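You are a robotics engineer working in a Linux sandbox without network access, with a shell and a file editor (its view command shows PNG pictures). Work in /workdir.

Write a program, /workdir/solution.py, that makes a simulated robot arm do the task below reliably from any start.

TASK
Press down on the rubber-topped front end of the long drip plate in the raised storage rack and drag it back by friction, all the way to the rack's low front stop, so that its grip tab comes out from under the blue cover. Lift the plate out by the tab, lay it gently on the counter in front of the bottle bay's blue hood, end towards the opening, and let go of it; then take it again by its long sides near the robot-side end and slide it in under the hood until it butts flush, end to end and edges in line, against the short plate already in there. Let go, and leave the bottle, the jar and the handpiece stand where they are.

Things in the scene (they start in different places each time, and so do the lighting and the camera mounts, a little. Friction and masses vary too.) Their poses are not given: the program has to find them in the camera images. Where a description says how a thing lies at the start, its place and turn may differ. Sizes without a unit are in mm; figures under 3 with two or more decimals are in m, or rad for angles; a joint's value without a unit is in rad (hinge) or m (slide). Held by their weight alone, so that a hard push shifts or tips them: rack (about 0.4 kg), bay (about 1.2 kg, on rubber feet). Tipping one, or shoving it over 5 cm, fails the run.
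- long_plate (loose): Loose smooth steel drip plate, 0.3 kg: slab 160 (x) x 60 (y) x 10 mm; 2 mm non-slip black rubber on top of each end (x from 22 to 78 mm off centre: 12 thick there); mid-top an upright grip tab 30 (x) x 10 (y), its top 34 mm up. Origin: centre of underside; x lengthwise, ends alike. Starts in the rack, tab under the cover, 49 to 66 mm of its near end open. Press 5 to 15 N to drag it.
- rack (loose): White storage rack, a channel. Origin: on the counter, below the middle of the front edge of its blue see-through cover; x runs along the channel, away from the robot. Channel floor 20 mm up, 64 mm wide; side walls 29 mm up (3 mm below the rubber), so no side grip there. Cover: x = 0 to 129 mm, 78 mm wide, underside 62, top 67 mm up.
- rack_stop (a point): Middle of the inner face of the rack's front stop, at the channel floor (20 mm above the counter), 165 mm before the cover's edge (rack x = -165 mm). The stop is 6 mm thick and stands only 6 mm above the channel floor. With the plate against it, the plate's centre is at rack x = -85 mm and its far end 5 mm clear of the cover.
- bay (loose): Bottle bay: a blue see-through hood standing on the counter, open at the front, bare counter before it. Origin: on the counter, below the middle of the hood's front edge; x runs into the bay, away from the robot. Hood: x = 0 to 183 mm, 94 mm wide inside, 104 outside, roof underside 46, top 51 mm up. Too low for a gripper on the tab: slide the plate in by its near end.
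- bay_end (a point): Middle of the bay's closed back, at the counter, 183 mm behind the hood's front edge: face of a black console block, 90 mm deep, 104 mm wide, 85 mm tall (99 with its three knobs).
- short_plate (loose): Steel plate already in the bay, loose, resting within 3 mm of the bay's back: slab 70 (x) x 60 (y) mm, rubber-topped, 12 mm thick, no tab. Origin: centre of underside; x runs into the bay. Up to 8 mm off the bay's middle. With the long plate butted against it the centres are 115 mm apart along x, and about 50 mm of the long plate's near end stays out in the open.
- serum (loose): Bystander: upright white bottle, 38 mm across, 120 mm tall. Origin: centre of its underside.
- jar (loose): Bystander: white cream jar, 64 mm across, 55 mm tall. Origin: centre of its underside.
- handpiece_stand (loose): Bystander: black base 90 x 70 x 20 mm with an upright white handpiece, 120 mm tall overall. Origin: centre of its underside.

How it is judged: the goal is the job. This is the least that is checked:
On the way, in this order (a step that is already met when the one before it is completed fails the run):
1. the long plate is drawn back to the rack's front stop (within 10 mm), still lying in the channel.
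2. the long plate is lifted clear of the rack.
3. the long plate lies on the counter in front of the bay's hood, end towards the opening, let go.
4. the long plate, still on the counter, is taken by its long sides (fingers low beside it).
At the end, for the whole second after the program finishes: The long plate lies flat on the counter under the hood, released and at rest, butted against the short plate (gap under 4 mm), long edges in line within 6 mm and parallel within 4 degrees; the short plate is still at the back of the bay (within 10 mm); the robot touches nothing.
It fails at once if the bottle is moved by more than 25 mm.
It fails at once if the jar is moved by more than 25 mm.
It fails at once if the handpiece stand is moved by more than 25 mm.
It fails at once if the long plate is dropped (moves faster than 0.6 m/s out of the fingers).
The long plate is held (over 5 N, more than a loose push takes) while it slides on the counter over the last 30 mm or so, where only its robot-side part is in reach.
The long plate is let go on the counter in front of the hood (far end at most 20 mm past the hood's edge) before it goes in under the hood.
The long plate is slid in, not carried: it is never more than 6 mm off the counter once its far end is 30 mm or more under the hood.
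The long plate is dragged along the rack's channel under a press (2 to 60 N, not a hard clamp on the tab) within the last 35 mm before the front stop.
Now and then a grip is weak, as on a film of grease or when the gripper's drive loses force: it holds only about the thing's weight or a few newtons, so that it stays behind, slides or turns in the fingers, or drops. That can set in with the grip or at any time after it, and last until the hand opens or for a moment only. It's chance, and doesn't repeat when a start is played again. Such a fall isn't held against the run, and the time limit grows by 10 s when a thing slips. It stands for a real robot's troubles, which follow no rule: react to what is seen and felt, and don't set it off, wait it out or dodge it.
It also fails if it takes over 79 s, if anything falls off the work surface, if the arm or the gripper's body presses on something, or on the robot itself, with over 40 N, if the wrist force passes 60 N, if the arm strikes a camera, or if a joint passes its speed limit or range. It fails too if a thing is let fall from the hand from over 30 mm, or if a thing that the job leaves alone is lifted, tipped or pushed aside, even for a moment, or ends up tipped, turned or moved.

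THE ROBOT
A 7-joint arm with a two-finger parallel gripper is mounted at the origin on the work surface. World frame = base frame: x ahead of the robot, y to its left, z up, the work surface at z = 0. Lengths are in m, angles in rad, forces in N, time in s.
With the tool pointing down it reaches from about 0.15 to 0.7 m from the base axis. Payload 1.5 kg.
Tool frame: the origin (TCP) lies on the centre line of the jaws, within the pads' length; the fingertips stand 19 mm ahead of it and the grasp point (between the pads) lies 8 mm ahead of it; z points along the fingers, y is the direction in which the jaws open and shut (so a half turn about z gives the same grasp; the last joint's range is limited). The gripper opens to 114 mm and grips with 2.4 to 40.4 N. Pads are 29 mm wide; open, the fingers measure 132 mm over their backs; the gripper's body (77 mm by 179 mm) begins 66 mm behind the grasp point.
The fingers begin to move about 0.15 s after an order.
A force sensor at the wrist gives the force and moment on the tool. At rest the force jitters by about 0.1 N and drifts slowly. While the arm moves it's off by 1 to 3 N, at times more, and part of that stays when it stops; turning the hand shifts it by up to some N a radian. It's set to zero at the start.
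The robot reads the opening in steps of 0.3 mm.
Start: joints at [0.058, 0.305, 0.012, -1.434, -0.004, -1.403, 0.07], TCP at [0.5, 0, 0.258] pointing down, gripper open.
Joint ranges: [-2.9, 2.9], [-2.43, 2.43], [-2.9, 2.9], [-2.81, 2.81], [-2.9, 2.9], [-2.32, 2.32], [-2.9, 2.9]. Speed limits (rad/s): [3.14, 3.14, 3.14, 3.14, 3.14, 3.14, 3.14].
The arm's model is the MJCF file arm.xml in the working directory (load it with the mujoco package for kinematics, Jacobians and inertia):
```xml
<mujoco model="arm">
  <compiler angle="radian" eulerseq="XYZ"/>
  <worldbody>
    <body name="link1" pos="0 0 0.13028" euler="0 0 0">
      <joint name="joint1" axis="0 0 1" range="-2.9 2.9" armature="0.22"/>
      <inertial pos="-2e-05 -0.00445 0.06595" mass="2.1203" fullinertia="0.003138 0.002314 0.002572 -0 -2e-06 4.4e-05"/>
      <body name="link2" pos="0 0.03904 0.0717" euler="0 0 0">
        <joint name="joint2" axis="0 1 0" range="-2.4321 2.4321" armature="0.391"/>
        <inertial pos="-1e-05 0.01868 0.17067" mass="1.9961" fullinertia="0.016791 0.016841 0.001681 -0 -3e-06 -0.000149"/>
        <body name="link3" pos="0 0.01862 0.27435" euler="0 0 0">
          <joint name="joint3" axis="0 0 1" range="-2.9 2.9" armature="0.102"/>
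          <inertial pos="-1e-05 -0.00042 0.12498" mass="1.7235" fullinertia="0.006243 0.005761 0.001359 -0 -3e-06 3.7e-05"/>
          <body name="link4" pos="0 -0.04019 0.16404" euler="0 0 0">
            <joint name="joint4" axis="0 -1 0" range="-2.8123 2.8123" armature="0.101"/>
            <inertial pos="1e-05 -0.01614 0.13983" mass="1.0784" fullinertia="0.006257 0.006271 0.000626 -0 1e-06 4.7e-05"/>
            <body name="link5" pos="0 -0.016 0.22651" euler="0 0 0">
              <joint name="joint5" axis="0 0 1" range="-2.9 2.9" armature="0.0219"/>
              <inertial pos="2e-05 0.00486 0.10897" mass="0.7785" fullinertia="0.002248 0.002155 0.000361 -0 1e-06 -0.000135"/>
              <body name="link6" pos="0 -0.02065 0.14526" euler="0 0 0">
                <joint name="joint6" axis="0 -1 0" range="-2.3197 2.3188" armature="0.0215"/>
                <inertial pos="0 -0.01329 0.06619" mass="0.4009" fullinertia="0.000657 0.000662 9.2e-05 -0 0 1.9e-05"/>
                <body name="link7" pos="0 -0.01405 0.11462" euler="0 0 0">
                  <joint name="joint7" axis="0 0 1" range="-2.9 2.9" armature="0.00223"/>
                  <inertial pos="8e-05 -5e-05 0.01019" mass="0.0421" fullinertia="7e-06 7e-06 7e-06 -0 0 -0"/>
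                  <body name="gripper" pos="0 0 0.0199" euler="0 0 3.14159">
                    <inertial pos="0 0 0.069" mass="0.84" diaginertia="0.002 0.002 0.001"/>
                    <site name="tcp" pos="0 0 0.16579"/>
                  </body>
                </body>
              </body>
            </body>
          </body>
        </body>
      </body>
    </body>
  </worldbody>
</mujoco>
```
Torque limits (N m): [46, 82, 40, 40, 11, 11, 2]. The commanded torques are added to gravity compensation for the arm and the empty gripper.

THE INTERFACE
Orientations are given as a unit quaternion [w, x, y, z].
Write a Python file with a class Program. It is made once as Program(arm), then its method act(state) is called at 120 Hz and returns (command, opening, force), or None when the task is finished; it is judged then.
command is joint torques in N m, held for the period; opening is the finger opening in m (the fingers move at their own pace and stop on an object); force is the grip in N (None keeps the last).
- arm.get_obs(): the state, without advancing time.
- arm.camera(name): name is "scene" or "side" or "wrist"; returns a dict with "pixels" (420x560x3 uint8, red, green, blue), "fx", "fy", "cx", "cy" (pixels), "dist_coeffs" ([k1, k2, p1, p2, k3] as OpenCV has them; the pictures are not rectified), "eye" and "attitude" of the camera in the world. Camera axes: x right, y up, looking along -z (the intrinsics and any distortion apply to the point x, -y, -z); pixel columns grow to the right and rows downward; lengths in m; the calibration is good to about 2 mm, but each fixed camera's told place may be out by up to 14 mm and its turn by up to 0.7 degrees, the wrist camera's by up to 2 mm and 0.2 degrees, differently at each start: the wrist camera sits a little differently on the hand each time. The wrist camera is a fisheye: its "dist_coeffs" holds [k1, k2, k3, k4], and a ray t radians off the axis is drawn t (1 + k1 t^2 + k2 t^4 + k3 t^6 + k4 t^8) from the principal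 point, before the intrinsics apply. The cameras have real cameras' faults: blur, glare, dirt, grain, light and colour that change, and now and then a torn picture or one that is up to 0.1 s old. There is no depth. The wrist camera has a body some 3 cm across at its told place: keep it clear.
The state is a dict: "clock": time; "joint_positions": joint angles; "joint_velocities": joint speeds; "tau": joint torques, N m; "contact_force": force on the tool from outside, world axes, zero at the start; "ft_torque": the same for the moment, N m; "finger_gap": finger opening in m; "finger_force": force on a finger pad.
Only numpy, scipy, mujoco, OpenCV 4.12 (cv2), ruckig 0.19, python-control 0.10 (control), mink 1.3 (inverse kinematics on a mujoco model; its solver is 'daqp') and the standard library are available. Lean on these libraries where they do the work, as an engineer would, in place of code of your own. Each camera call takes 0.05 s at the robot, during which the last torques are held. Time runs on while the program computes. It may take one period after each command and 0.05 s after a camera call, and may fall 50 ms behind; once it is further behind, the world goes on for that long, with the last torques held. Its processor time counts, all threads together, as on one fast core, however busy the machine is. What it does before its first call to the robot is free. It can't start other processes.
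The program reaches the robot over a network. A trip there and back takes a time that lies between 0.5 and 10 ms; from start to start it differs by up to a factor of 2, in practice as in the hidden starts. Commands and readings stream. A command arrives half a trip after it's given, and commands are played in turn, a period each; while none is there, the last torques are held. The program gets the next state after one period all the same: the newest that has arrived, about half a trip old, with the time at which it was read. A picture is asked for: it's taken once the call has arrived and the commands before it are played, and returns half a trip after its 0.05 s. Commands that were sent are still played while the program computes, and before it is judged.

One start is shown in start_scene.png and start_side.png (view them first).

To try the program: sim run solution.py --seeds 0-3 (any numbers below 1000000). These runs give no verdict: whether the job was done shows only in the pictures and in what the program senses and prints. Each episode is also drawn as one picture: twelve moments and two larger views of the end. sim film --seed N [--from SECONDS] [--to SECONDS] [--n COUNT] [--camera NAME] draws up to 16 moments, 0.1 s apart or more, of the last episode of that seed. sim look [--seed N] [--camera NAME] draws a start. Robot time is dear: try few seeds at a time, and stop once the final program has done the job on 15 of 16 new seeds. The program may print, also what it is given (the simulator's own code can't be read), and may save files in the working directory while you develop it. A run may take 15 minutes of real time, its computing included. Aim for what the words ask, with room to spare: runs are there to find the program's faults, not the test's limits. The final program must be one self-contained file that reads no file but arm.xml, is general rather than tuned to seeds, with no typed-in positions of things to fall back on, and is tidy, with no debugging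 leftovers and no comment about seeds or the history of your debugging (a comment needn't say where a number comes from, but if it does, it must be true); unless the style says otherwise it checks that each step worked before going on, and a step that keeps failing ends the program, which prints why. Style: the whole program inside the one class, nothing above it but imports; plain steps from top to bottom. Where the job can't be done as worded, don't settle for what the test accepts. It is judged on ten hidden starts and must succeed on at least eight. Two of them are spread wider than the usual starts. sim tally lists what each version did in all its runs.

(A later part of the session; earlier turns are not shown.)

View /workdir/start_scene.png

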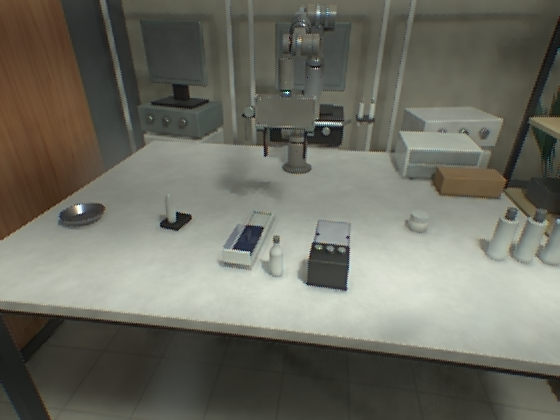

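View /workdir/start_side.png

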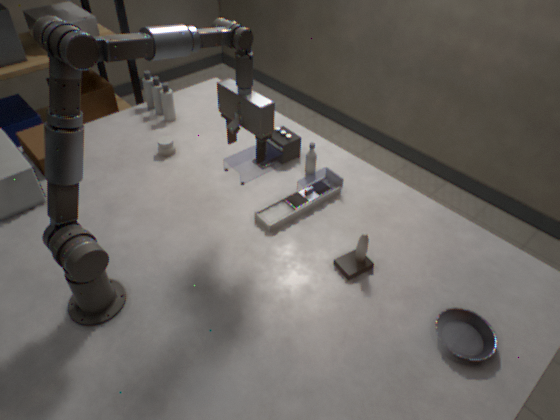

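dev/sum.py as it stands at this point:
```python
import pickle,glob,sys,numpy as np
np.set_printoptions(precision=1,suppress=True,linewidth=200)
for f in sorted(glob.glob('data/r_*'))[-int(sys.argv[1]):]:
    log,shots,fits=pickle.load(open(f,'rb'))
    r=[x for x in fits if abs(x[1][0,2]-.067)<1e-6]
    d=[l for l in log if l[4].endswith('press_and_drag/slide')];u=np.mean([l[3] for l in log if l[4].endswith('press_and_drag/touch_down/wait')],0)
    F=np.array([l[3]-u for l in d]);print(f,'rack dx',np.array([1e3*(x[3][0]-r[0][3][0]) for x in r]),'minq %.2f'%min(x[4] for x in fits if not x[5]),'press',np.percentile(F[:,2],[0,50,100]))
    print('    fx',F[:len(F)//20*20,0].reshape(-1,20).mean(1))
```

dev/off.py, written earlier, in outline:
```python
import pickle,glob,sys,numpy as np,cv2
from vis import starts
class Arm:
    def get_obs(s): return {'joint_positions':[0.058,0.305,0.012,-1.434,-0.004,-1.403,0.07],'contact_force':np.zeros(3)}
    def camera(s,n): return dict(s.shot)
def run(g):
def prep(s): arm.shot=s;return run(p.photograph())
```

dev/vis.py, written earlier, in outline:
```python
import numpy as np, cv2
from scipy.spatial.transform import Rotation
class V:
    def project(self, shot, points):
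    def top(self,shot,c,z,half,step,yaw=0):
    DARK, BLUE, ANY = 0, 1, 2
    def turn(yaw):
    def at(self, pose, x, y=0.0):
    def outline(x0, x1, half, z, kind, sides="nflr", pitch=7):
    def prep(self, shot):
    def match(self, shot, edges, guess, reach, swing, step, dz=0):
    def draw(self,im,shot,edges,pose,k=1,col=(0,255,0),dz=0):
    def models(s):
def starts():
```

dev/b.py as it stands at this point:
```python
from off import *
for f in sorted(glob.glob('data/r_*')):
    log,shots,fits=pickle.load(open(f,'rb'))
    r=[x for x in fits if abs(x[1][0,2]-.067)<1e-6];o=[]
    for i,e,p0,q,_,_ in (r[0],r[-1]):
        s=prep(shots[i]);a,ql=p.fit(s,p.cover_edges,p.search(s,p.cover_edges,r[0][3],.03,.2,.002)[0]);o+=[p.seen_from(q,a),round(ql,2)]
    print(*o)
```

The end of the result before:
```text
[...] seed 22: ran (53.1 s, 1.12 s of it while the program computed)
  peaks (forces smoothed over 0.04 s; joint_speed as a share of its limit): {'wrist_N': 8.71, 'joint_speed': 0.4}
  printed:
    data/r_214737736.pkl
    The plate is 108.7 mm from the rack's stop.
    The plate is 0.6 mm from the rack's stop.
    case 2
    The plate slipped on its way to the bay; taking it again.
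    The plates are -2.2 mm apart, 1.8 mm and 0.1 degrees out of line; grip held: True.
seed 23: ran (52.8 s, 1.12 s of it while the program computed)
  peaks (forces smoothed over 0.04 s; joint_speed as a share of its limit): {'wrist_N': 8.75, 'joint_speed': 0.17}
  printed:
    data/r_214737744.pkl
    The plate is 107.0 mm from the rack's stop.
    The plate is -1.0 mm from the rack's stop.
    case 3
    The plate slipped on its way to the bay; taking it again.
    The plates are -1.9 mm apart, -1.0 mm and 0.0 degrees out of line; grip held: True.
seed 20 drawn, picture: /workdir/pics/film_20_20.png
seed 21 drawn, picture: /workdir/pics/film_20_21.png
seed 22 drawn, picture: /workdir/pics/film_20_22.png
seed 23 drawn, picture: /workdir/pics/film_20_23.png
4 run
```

```bash
cd /workdir; python dev/sum.py 4 | grep -v fx; cat > dev/b.py <<'EOF'
from off import *
from vis import norm,V
w=[]
for f in sorted(glob.glob('data/r_*'))[-4:]:
    log,shots,fits=pickle.load(open(f,'rb'))
    six=[x for x in fits if x[5]]
    for x in six: print(f[-7:],x[0],x[3],round(x[4],2))
    i,e,p0,q,_,_=max(six[:3],key=lambda x:x[4])
    s=shots[i];im=cv2.resize(norm(s['pixels']),None,fx=2,fy=2)
    for u in p.project(s,e[:,:3]@p.rotation(q).T+q[:3]): cv2.circle(im,tuple(np.rint(u*2+.5).astype(int)),1,(0,255,0),-1)
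    q=fits[-1][3]
    w.append(np.vstack([im[150:620,360:761],norm(V().top(shots[-1],p.shifted(q,-.035),.012,(.05,.05),.00025,q[3]))]))
cv2.imwrite('pics/w.png',np.hstack(w))
EOF
python dev/b.py
```

View /workdir/pics/w.png

```bash
cd /workdir; sed -n 1,400p solution.py
```

```text
data/r_214737724.pkl rack dx [ 0.  -0.   0.1  0.1] minq 0.90 press [4.5 8.4 9.9]
data/r_214737729.pkl rack dx [ 0.  -0.2 -0.6 -0.5] minq 0.93 press [3.6 8.  9.7]
data/r_214737736.pkl rack dx [ 0.  -0.  -1.  -1.1] minq 0.90 press [3.7 8.  9.7]
data/r_214737744.pkl rack dx [ 0.   0.   0.  -0.1] minq 0.90 press [4.1 8.2 9.8]
724.pkl 16 [ 0.4257  0.1904 -0.0001 -0.2256  0.004  -0.0066] 0.92
724.pkl 16 [ 0.4258  0.1904  0.0002 -0.2248  0.0002 -0.0064] 0.92
724.pkl 16 [ 0.4258  0.1904  0.0001 -0.2255  0.0022 -0.007 ] 0.92
724.pkl 16 [ 0.4258  0.1904  0.0002 -0.2249  0.0009 -0.0076] 0.92
724.pkl 16 [ 0.4403  0.1911  0.0302 -0.2303 -0.1029  0.0252] 0.72
724.pkl 16 [ 0.4354  0.1929  0.0246 -0.2404 -0.1477  0.0269] 0.88
724.pkl 17 [ 0.4244 -0.0853 -0.0009 -0.151   0.0223  0.0112] 1.0
724.pkl 17 [ 0.4244 -0.0853 -0.0009 -0.1504  0.0234  0.011 ] 1.0
724.pkl 17 [ 0.4243 -0.0853 -0.0011 -0.1508  0.0237  0.0102] 1.0
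724.pkl 17 [ 0.4244 -0.0853 -0.001  -0.1505  0.0233  0.0092] 1.0
724.pkl 17 [ 0.4244 -0.0853 -0.0009 -0.1514  0.0222  0.0109] 1.0
724.pkl 17 [ 0.4244 -0.0854 -0.0009 -0.1507  0.0228  0.0079] 1.0
729.pkl 16 [ 0.4613 -0.2347  0.0279  0.0141  0.0113  0.0811] 0.97
729.pkl 16 [ 0.4615 -0.2346  0.0282  0.0143  0.0089  0.0859] 0.97
729.pkl 16 [ 0.4615 -0.2346  0.0283  0.0143  0.008   0.0861] 0.97
729.pkl 16 [ 0.4615 -0.2346  0.0282  0.0142  0.0086  0.088 ] 0.97
729.pkl 16 [ 0.4615 -0.2346  0.0282  0.0144  0.0089  0.0847] 0.97
729.pkl 16 [ 0.4615 -0.2346  0.0283  0.0143  0.0085  0.0855] 0.97
729.pkl 17 [ 0.4082  0.201  -0.0004  0.1958  0.0052  0.0026] 1.0
729.pkl 17 [ 0.4083  0.201  -0.0003  0.1956  0.0035  0.0004] 1.0
729.pkl 17 [ 0.4083  0.201  -0.0004  0.1957  0.0053 -0.0014] 1.0
729.pkl 17 [ 0.4082  0.201  -0.0004  0.1958  0.005  -0.0014] 1.0
729.pkl 17 [ 0.4157  0.1987  0.0209  0.1972 -0.0207 -0.403 ] 0.83
729.pkl 17 [ 0.4082  0.201  -0.0004  0.1952  0.0052  0.0009] 1.0
736.pkl 16 [ 0.4274 -0.0434 -0.0012  0.7683  0.0194 -0.0049] 1.0
736.pkl 16 [ 0.4275 -0.0434 -0.0011  0.7685  0.0201 -0.0064] 1.0
736.pkl 16 [ 0.4274 -0.0433 -0.0012  0.7681  0.0204 -0.0024] 1.0
736.pkl 16 [ 0.4274 -0.0433 -0.0012  0.7682  0.0194 -0.0033] 1.0
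736.pkl 16 [ 0.4334 -0.0409  0.0096  0.7717  0.0431 -0.2544] 0.85
736.pkl 16 [ 0.4274 -0.0434 -0.0011  0.7684  0.0199 -0.0085] 1.0
736.pkl 17 [ 0.3895  0.0584 -0.0022  0.1417  0.0239  0.0099] 1.0
736.pkl 17 [ 0.3895  0.0584 -0.0024  0.1418  0.0257  0.0058] 1.0
736.pkl 17 [ 0.3895  0.0584 -0.0021  0.1414  0.0228  0.0072] 1.0
736.pkl 17 [ 0.3895  0.0584 -0.0022  0.1418  0.0241  0.0089] 1.0
736.pkl 17 [0.3951 0.0628 0.0212 0.1375 0.0385 0.4047] 0.78
736.pkl 17 [ 0.3894  0.0584 -0.0025  0.1414  0.026   0.0052] 1.0
744.pkl 16 [ 0.5554 -0.0749  0.0414 -0.1116 -0.4277 -0.0049] 0.96
744.pkl 16 [ 0.5554 -0.0749  0.0413 -0.1119 -0.4267 -0.006 ] 0.97
744.pkl 16 [ 0.4772 -0.1174  0.0173  0.9907 -0.0416 -0.0577] 0.5
744.pkl 16 [ 0.4777 -0.118   0.0186  0.9755 -0.0553 -0.0504] 0.49
744.pkl 16 [ 0.5555 -0.0749  0.0416 -0.1122 -0.4283 -0.004 ] 0.97
744.pkl 16 [ 0.5554 -0.075   0.0413 -0.1111 -0.4273 -0.0091] 0.94
744.pkl 17 [ 0.4947 -0.0806  0.0014 -0.1128  0.0099 -0.0023] 0.97
744.pkl 17 [ 0.4947 -0.0804  0.0014 -0.1144  0.0092  0.0016] 0.97
744.pkl 17 [ 0.4947 -0.0805  0.0014 -0.1144  0.0092  0.0024] 0.97
744.pkl 17 [ 0.4947 -0.0805  0.0016 -0.1135  0.0083  0.0011] 1.0
744.pkl 17 [ 0.4422 -0.1263  0.034   1.3456  0.2949 -0.1711] 0.6
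744.pkl 17 [ 0.4409 -0.1256  0.0316  1.3284  0.2689 -0.1714] 0.61
```

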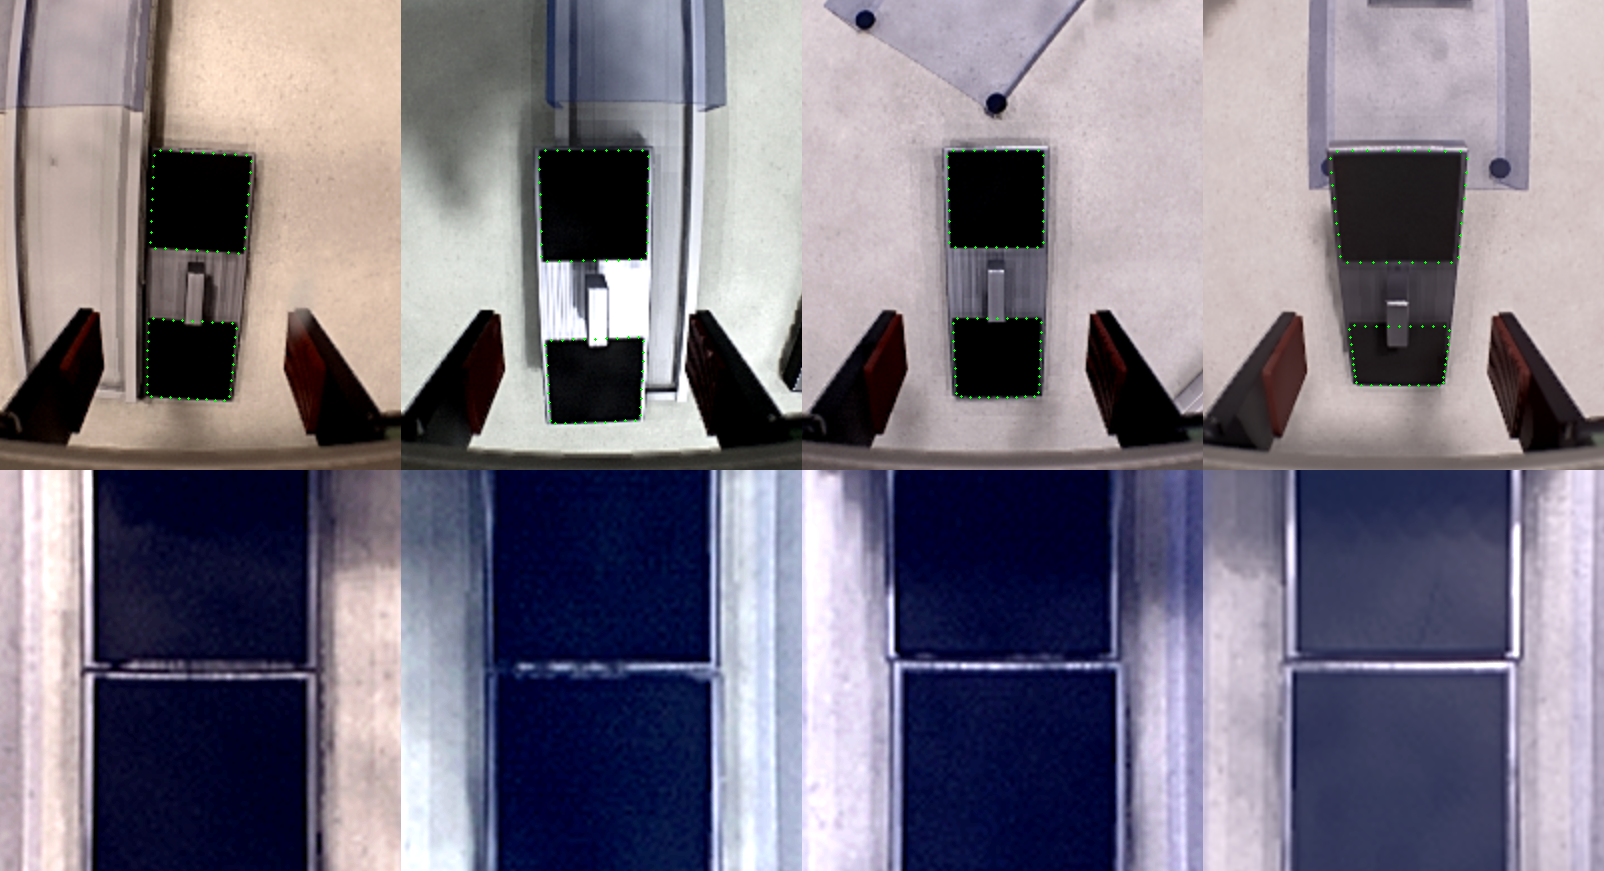

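```text
import cv2
import mujoco
import numpy as np
from scipy.ndimage import gaussian_filter1d
from scipy.optimize import least_squares
from scipy.spatial.transform import Rotation


class Program:
    """Drags the long plate out of the rack, lays it before the bay and slides it home.

    The steps are generators that yield once per control period. A thing's pose is
    [x, y, z, yaw, pitch, roll]. The hand always points down, so its place is
    [x, y, z, yaw], taken midway between the fingertips.
    """

    TRIES = 4

    # Given figures, m and N.
    PLATE_WEIGHT = 2.9
    HALF_PLATE = 0.080
    RUBBER_TOP = 0.012
    CHANNEL_FLOOR = 0.020
    AT_STOP = -0.085        # rack x of the plate's centre when it is against the stop
    AT_BACK = 0.148         # bay x of the short plate's centre when it is against the back
    BUTTED = 0.115          # between the centres of the two plates, end to end
    FINGERTIP = 0.019       # ahead of the TCP

    # Choices, m and N.
    TRAVEL_HEIGHT = 0.090
    SET_DOWN = -0.100       # bay x at which the plate's centre is laid down
    NEAR_END = -0.060       # plate x at which it is pressed, and later held by its sides
    OPEN = 0.078
    TAB_GRIP = 35.0
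    PIVOT_GRIP = 8.0
    SIDE_GRIP = 30.0
    DRAG_PRESS = 8.0
    SLIDE_PRESS = 2.0

    # Joint servo.
    DT = 1 / 120
    LAG = 0.017
    KP = np.array([300, 600, 160, 260, 35, 35, 4.0])
    KD = np.array([16, 28, 6, 8, 1.0, 1.0, 0.08])
    DRY = np.array([1.0, 3.9, 0.95, 1.85, 0.31, 0.26, 0.06])
    VISCOUS = np.array([1.3, 1.3, 0.9, 1.05, 0.82, 0.88, 0.16])
    SPEED_SCALE = np.array([0.985, 0.99, 0.98, 0.975, 0.915, 0.915, 0.84])

    # Picture layers: an outline's inside is either darker or bluer than its outside.
    DARK, BLUE = 0, 1

    def __init__(self, arm):
        cv2.setNumThreads(1)
        self.arm = arm
        self.model = mujoco.MjModel.from_xml_path("arm.xml")
        self.data = mujoco.MjData(self.model)

        self.plate_edges = np.vstack([self.outline(-78, -22, 27, 12, self.DARK),
                                      self.outline(22, 78, 27, 12, self.DARK)])
        self.short_edges = self.outline(-33, 33, 27, 12, self.DARK, "nlr")
        self.cover_edges = self.outline(0, 129, 39, 67, self.BLUE)
        self.hood_edges = self.outline(0, 175, 52, 51, self.BLUE, "nlr")

        self.state = arm.get_obs()
        self.q_ref = np.array(self.state["joint_positions"])
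        self.v_ref, self.a_ref, self.integral, self.play = np.zeros((4, 7))
        self.hand = self.hand_place(self.q_ref)
        self.target = self.hand.copy()
        self.q_ref = self.solve_joints()
        self.force = np.zeros(3)    # smoothed wrist force
        self.push = np.zeros(3)     # force the hand is to exert
        self.smooth_push = np.zeros(3)
        self.sliding = False
        self.resting = False
        self.opening, self.grip = self.OPEN, self.SIDE_GRIP
        self.steps = self.job()

    def act(self, state):
        self.sense(state)
        try:
            next(self.steps)
        except StopIteration:
            return None
        except RuntimeError as reason:
            print(f"Giving up: {reason}.")
            return None
        return self.servo(), self.opening, self.grip

    # ------------------------------------------------------------------ the job

    def job(self):
        yield from self.survey()
        yield from self.measure_bay()
        yield from self.drag_to_stop()
        yield from self.move_to_counter()
        yield from self.slide_home()

    def survey(self):
        """Finds the rack and the bay roughly, from where the arm starts."""
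        stored = self.plate_edges + [0.022, 0, self.CHANNEL_FLOOR, 0, 0, 0]
        rack_edges = np.vstack([stored, self.cover_edges[::2]])
        bay_edges = np.vstack([self.hood_edges,
                               self.outline(0, 175, 52, 0, self.BLUE, "lr")[::2],
                               self.outline(113, 183, 30, 12, self.DARK, "n"),
                               self.outline(183, 273, 52, 85, self.DARK, "lr")])
        seen = np.full((2, 2), np.inf)
        for _ in range(2 * self.TRIES):
            shot = yield from self.photograph()
            below = np.r_[shot["eye"][:2], np.zeros(4)]
            self.rack, rack_score = self.search(shot, rack_edges, below, 0.45, 0.8, 0.004)
            self.bay, bay_score = self.search(shot, bay_edges, below, 0.45, 0.8, 0.004, self.rack)
            before, seen = seen, np.array([self.rack[:2], self.bay[:2]])
            if min(rack_score, bay_score) > 0.2 and np.abs(seen - before).max() < 0.030:
                return
        raise RuntimeError("the rack and the bay could not be found")

    def measure_bay(self):
        """Measures the hood and the short plate from above."""
        yield from self.move(self.above(self.bay))
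        self.bay = yield from self.locate("the hood", self.hood_edges, self.bay, 0.050)
        yield from self.measure_short()

    def measure_rack(self):
        """Measures the rack and the plate in it. Returns the plate's distance from the stop."""
        self.rack = yield from self.locate("the rack", self.cover_edges, self.rack, 0.030)
        guess = self.shifted(self.rack, -0.030, 0, self.CHANNEL_FLOOR)
        self.plate = yield from self.locate("the long plate", self.plate_edges, guess, 0.080)
        return self.seen_from(self.rack, self.plate)[0] - self.AT_STOP

    def drag_to_stop(self):
        """Draws the plate back until it is seen to lie against the rack's front stop."""
        for attempt in range(self.TRIES + 1):
            self.opening = self.OPEN
            yield from self.move(self.above(self.rack, -0.060))
            yield from self.set_fingers(self.OPEN)
            left = yield from self.measure_rack()
            print(f"The plate is {1e3 * left:.1f} mm from the rack's stop.")
            if left < 0.002:
                return
            if attempt < self.TRIES:
                yield from self.press_and_drag()
        raise RuntimeError("the plate does not come back to the rack's stop")

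    def press_and_drag(self):
        """One stroke with the shut fingers on the near rubber. The rack slides almost as
        easily as the plate, so the last stretch to the stop is measured, not felt for."""
        spot = self.shifted(self.plate, self.NEAR_END, 0, self.RUBBER_TOP)
        self.opening = 0.0
        yield from self.move(self.above(spot))
        yield from self.move(self.shifted(spot, 0, 0, 0.007))
        yield from self.set_fingers(0.0)
        unloaded = yield from self.touch_down(spot[2] - 0.008, 3.0)
        nearly = self.shifted(self.rack, self.AT_STOP + 0.008, 0, self.CHANNEL_FLOOR)
        yield from self.slide(self.hand_for(nearly), self.DRAG_PRESS, unloaded)
        self.plate = yield from self.locate("the long plate", self.plate_edges, nearly, 0.060)
        at_stop = self.shifted(self.rack, self.AT_STOP + 0.001)
        yield from self.slide(self.hand_for(at_stop), self.DRAG_PRESS, unloaded, overrun=0.001)
        yield from self.relax()
        yield from self.move(self.above(self.target), speed=0.1)

    def move_to_counter(self):
        """Takes the plate by its tab to the front of the bay, fetching it again if it slips."""
        for _ in range(self.TRIES):
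            laid = (yield from self.lift_by_tab()) and (yield from self.carry_and_lay())
            yield from self.let_go()
            yield from self.find_plate()
            x, y, z, yaw = self.seen_from(self.on_line(self.SET_DOWN), self.plate)
            if laid and max(abs(x), abs(y)) < 0.018 and z < 0.008 and abs(yaw) < 0.15:
                return
            print("The plate slipped on its way to the bay; taking it again.")
            x, y, z, _ = self.seen_from(self.rack, self.plate)
            if x > self.AT_STOP + 0.003 and abs(y) < 0.006 and z < self.CHANNEL_FLOOR + 0.010:
                yield from self.drag_to_stop()
        raise RuntimeError("the plate could not be brought to the front of the bay")

    def lift_by_tab(self):
        """Lifts the plate over the stop, then up and away from the cover. True if it came."""
        tab = self.shifted(self.plate, 0, 0, 0.024)[:4]
        self.opening = 0.032
        yield from self.move(self.above(tab))
        yield from self.move(tab + [0, 0, 0.018, 0])
        yield from self.set_fingers(0.032)
        yield from self.move(tab + [0, 0, 0.015 * self.tilt() - 0.009, 0], stop=self.bump(8.0))
        yield from self.set_fingers(0.0, self.TAB_GRIP)
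        if self.empty() or self.slack():
            return False
        self.push[2] = self.PLATE_WEIGHT
        yield from self.move(self.target + [0, 0, 0.011, 0], speed=0.03)
        back = self.shifted(self.target, -0.008)
        yield from self.move(self.above(back), speed=0.09, via=back, stop=self.empty)
        return not self.empty()

    def carry_and_lay(self):
        """Lays the plate on the counter, in line with the short one. True if it stayed in hand."""
        goal = self.above(self.on_line(self.SET_DOWN))
        via = (self.target + goal) / 2
        via[0] = min(self.target[0], goal[0]) - 0.020
        yield from self.move(goal, via=via, stop=self.empty)
        if self.empty():
            return False
        goal[2] = 0.035 + self.HALF_PLATE * self.tilt()
        bumped = self.bump(8.0)
        yield from self.move(goal, speed=0.1, stop=lambda: self.empty() or bumped())
        if self.empty():
            return False
        yield from self.touch_down(-0.008, 6.0, stop=self.empty)
        if self.hand[2] > 0.019:
            # It touched early, so it may hang askew: a light grip lets it swing flat.
            self.grip = self.PIVOT_GRIP
            yield from self.touch_down(-0.008, 5.0, stop=self.empty)
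        return not self.empty()

    def slide_home(self):
        """Slides the plate in until it is seen to lie flush against the short one."""
        yield from self.measure_plate(self.plate)
        for _ in range(self.TRIES):
            held = yield from self.grip_and_slide()
            yield from self.let_go()
            yield from self.move(self.above(self.target, 0.030))
            yield from self.measure_plate(self.shifted(self.target, 0.030))
            yield from self.measure_short()
            x, y, _, yaw = self.seen_from(self.plate, self.short)
            depth = self.seen_from(self.bay, self.plate)[0]
            gap = max(x, self.AT_BACK - 0.002 - depth) - self.BUTTED
            print(f"The plates are {1e3 * gap:.1f} mm apart, {1e3 * y:.1f} mm and "
                  f"{np.degrees(yaw):.1f} degrees out of line; grip held: {held}.")
            if held and gap < 0.002 and abs(y) < 0.0035 and abs(yaw) < 0.045:
                return
        raise RuntimeError("the plate does not butt flush against the short plate")

    def grip_and_slide(self):
        """One stroke with the plate held by its long sides. True if the grip held throughout."""
        spot = self.shifted(self.plate, self.NEAR_END, 0, 0.0025)
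        yield from self.move(self.above(spot))
        yield from self.move(self.shifted(spot, 0, 0, 0.016))
        yield from self.move(spot, speed=0.05, stop=self.bump(8.0))
        unloaded = yield from self.wait(0.2)
        yield from self.set_fingers(0.0, self.SIDE_GRIP)
        # The plate is measured in the hand at first and again before the last stretch.
        home = self.AT_BACK - self.BUTTED
        for x, overrun in ((home - 0.055, 0.0), (home, 0.004)):
            if self.empty() or self.slack():
                return False
            yield from self.measure_plate(self.shifted(self.hand, -self.NEAR_END))
            if self.seen_from(self.plate, self.hand)[0] > self.NEAR_END + 0.005:
                return False
            end = self.hand_for(self.on_line(x))
            ahead, aside, _, yaw = self.seen_from(end, self.hand)
            if abs(aside) > 0.004 or abs(yaw) > 0.025:
                squared = self.shifted(end, ahead - 0.005)
                yield from self.slide(squared, self.SLIDE_PRESS, unloaded, stop=self.slack)
            yield from self.slide(end, self.SLIDE_PRESS, unloaded, overrun, stop=self.slack)
        return not self.slack()

    def measure_short(self):
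        guess = self.shifted(self.bay, self.AT_BACK)
        self.short = yield from self.locate("the short plate", self.short_edges, guess, 0.012)

    def measure_plate(self, guess):
        """Measures the long plate where it lies flat on the counter."""
        flat = np.r_[guess[:2], 0, guess[3], 0, 0]
        self.plate = yield from self.locate("the long plate", self.plate_edges, flat, 0.040)

    def find_plate(self):
        """Finds the long plate, however high and aslant it lies, and ends up above it."""
        for reach in (0.15, 0.15, 0.45, 0.15, 0.15):
            shot = yield from self.photograph()
            fits = []
            for height in (0.0, self.CHANNEL_FLOOR, 2 * self.CHANNEL_FLOOR):
                guess = np.r_[self.hand[:2], height, self.bay[3], 0, 0]
                rough, _ = self.search(shot, self.plate_edges, guess, reach, np.pi / 2, 0.003)
                better, _ = self.fit(shot, self.plate_edges, rough, free=range(6))
                fits.append(self.fit(shot, self.plate_edges, better, free=range(6)))
            fits = [(pose, quality) for pose, quality in fits
                    if quality > 0.5 and -0.008 < pose[2] < 0.056 and np.abs(pose[4:]).max() < 0.8]
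            if not fits:
                continue
            self.plate, quality = max(fits, key=lambda fit: fit[1])
            if quality > 0.75 and np.abs(self.seen_from(self.hand, self.plate)[:2]).max() < 0.03:
                return
            yield from self.move(self.above(self.plate, -0.020))
        raise RuntimeError("the long plate is lost, or does not lie tab up")

    def on_line(self, x):
        """The pose at bay x that is in line with the short plate."""
        return self.shifted(self.bay, x, self.seen_from(self.bay, self.short)[1])

    def hand_for(self, goal):
        """Where the hand must go to bring the plate, as last measured, to goal."""
        x, y, _, yaw = self.seen_from(self.plate, self.hand)
        return self.shifted(goal, x, y)[:4] + [0, 0, 0, yaw]

    def tilt(self):
        return np.abs(self.plate[4:]).max()

    # ------------------------------------------------------------------ motions

    def wait(self, seconds):
        """Holds still. Returns the mean wrist force."""
        forces = []
        for _ in range(round(seconds / self.DT)):
            yield
            forces.append(self.state["contact_force"])
        return np.mean(forces, axis=0)

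    def path(self, goal, speed, via=None):
        """Hand places, one per period, on a minimum-jerk run to goal that bends towards via."""
        start, goal = self.target.copy(), goal[:4]
        via = (start + goal) / 2 if via is None else via[:4]
        length = np.linalg.norm((goal - start) * [1, 1, 1, 0.2])
        seconds = max(1.9 * length / speed, 0.25 + 2.8 * np.sqrt(length))
        u = np.linspace(0, 1, round(seconds / self.DT))[:, None]
        s = u ** 3 * (10 - 15 * u + 6 * u ** 2)
        return (1 - s) ** 2 * start + 2 * s * (1 - s) * via + s ** 2 * goal

    def move(self, goal, speed=0.45, via=None, stop=lambda: False):
        """Moves the hand to goal; brakes on the way once stop() holds."""
        places = self.path(goal, speed, via)
        tick, rate = 0.0, 1.0
        while rate > 0 and tick < len(places) - 1:
            if rate < 1 or stop():
                rate -= 0.06
            tick += max(rate, 0)
            self.target = np.array([np.interp(tick, range(len(places)), c) for c in places.T])
            yield

    def touch_down(self, lowest, newtons, stop=lambda: False):
        """Lowers the hand until it is pushed up by newtons. Returns the force before contact."""
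        unloaded = yield from self.wait(0.2)
        while not stop():
            if self.force[2] - unloaded[2] > newtons and self.hand[2] > self.target[2] + 0.0005:
                break
            if self.target[2] < lowest:
                raise RuntimeError("no surface was felt under the hand")
            self.target[2] -= 0.015 * self.DT
            yield
        return unloaded

    def slide(self, goal, press, unloaded, overrun=0.0, stop=lambda: False):
        """Moves level to goal while pressing down. With an overrun, creeps through the last
        stretch and up to that far beyond it. Ends early if something is in the way."""
        def step(place):
            behind = (self.target - self.hand - (place - self.target))[:2]
            self.push[:2] = np.clip(self.push[:2] + 1200 * behind * self.DT, -15, 15)
            excess = self.force[2] - unloaded[2] - press
            self.push[2] = np.clip(self.push[2] + 2 * excess * self.DT, -press - 4, -press + 4)
            self.target = np.r_[place[:2], self.target[2], place[3]]
            return (unloaded - self.force) @ heading[:3]

        if not self.sliding:
            self.sliding, self.push[2] = True, -press
            yield from self.move(self.hand)
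        goal = np.r_[goal[:2], self.target[2], goal[3]]
        heading = (goal - self.target) * [1, 1, 0, 0]
        distance = np.linalg.norm(heading)
        heading /= max(distance, 1e-6)
        creep = min(0.004, distance) if overrun else 0.0
        if self.push @ heading[:3] < 0:
            self.push[:2] = 0
        drags = []
        for place in self.path(goal - creep * heading, 0.09):
            drags.append(step(place))
            if stop() or drags[-1] > 6.0 + 0.7 * press:
                return
            yield
        while overrun and (self.hand - goal) @ heading < overrun:
            drags.append(step(self.target + 0.007 * self.DT * heading))
            stalled = (self.target - self.hand) @ heading > 0.008
            if stop() or stalled or min(drags[-6:]) > 4.0 + 0.3 * press:
                return
            yield

    def relax(self):
        """Takes the load off the hand where it is."""
        self.push = np.zeros(3)
        yield from self.move(self.hand)
        self.sliding = False

    def let_go(self):
        yield from self.relax()
        yield from self.set_fingers(min(self.state["finger_gap"] + 0.020, self.OPEN))
        self.opening = self.OPEN
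        yield from self.move(self.above(self.target), speed=0.14)
        yield from self.set_fingers(self.OPEN)

    def set_fingers(self, opening, grip=None):
        """Waits until the fingers reach opening or have stopped on something."""
        self.opening, self.grip = opening, grip or self.grip
        gaps = []
        while abs(self.state["finger_gap"] - opening) > 0.0015 and len(gaps) < 3 / self.DT:
            gaps.append(self.state["finger_gap"])
            if len(gaps) > 45 and np.ptp(gaps[-20:]) < 0.0005:
                return
            yield

    def slack(self):
        return self.state["finger_force"] < 0.25 * self.grip

    def empty(self):
        return self.state["finger_gap"] < 0.006
```

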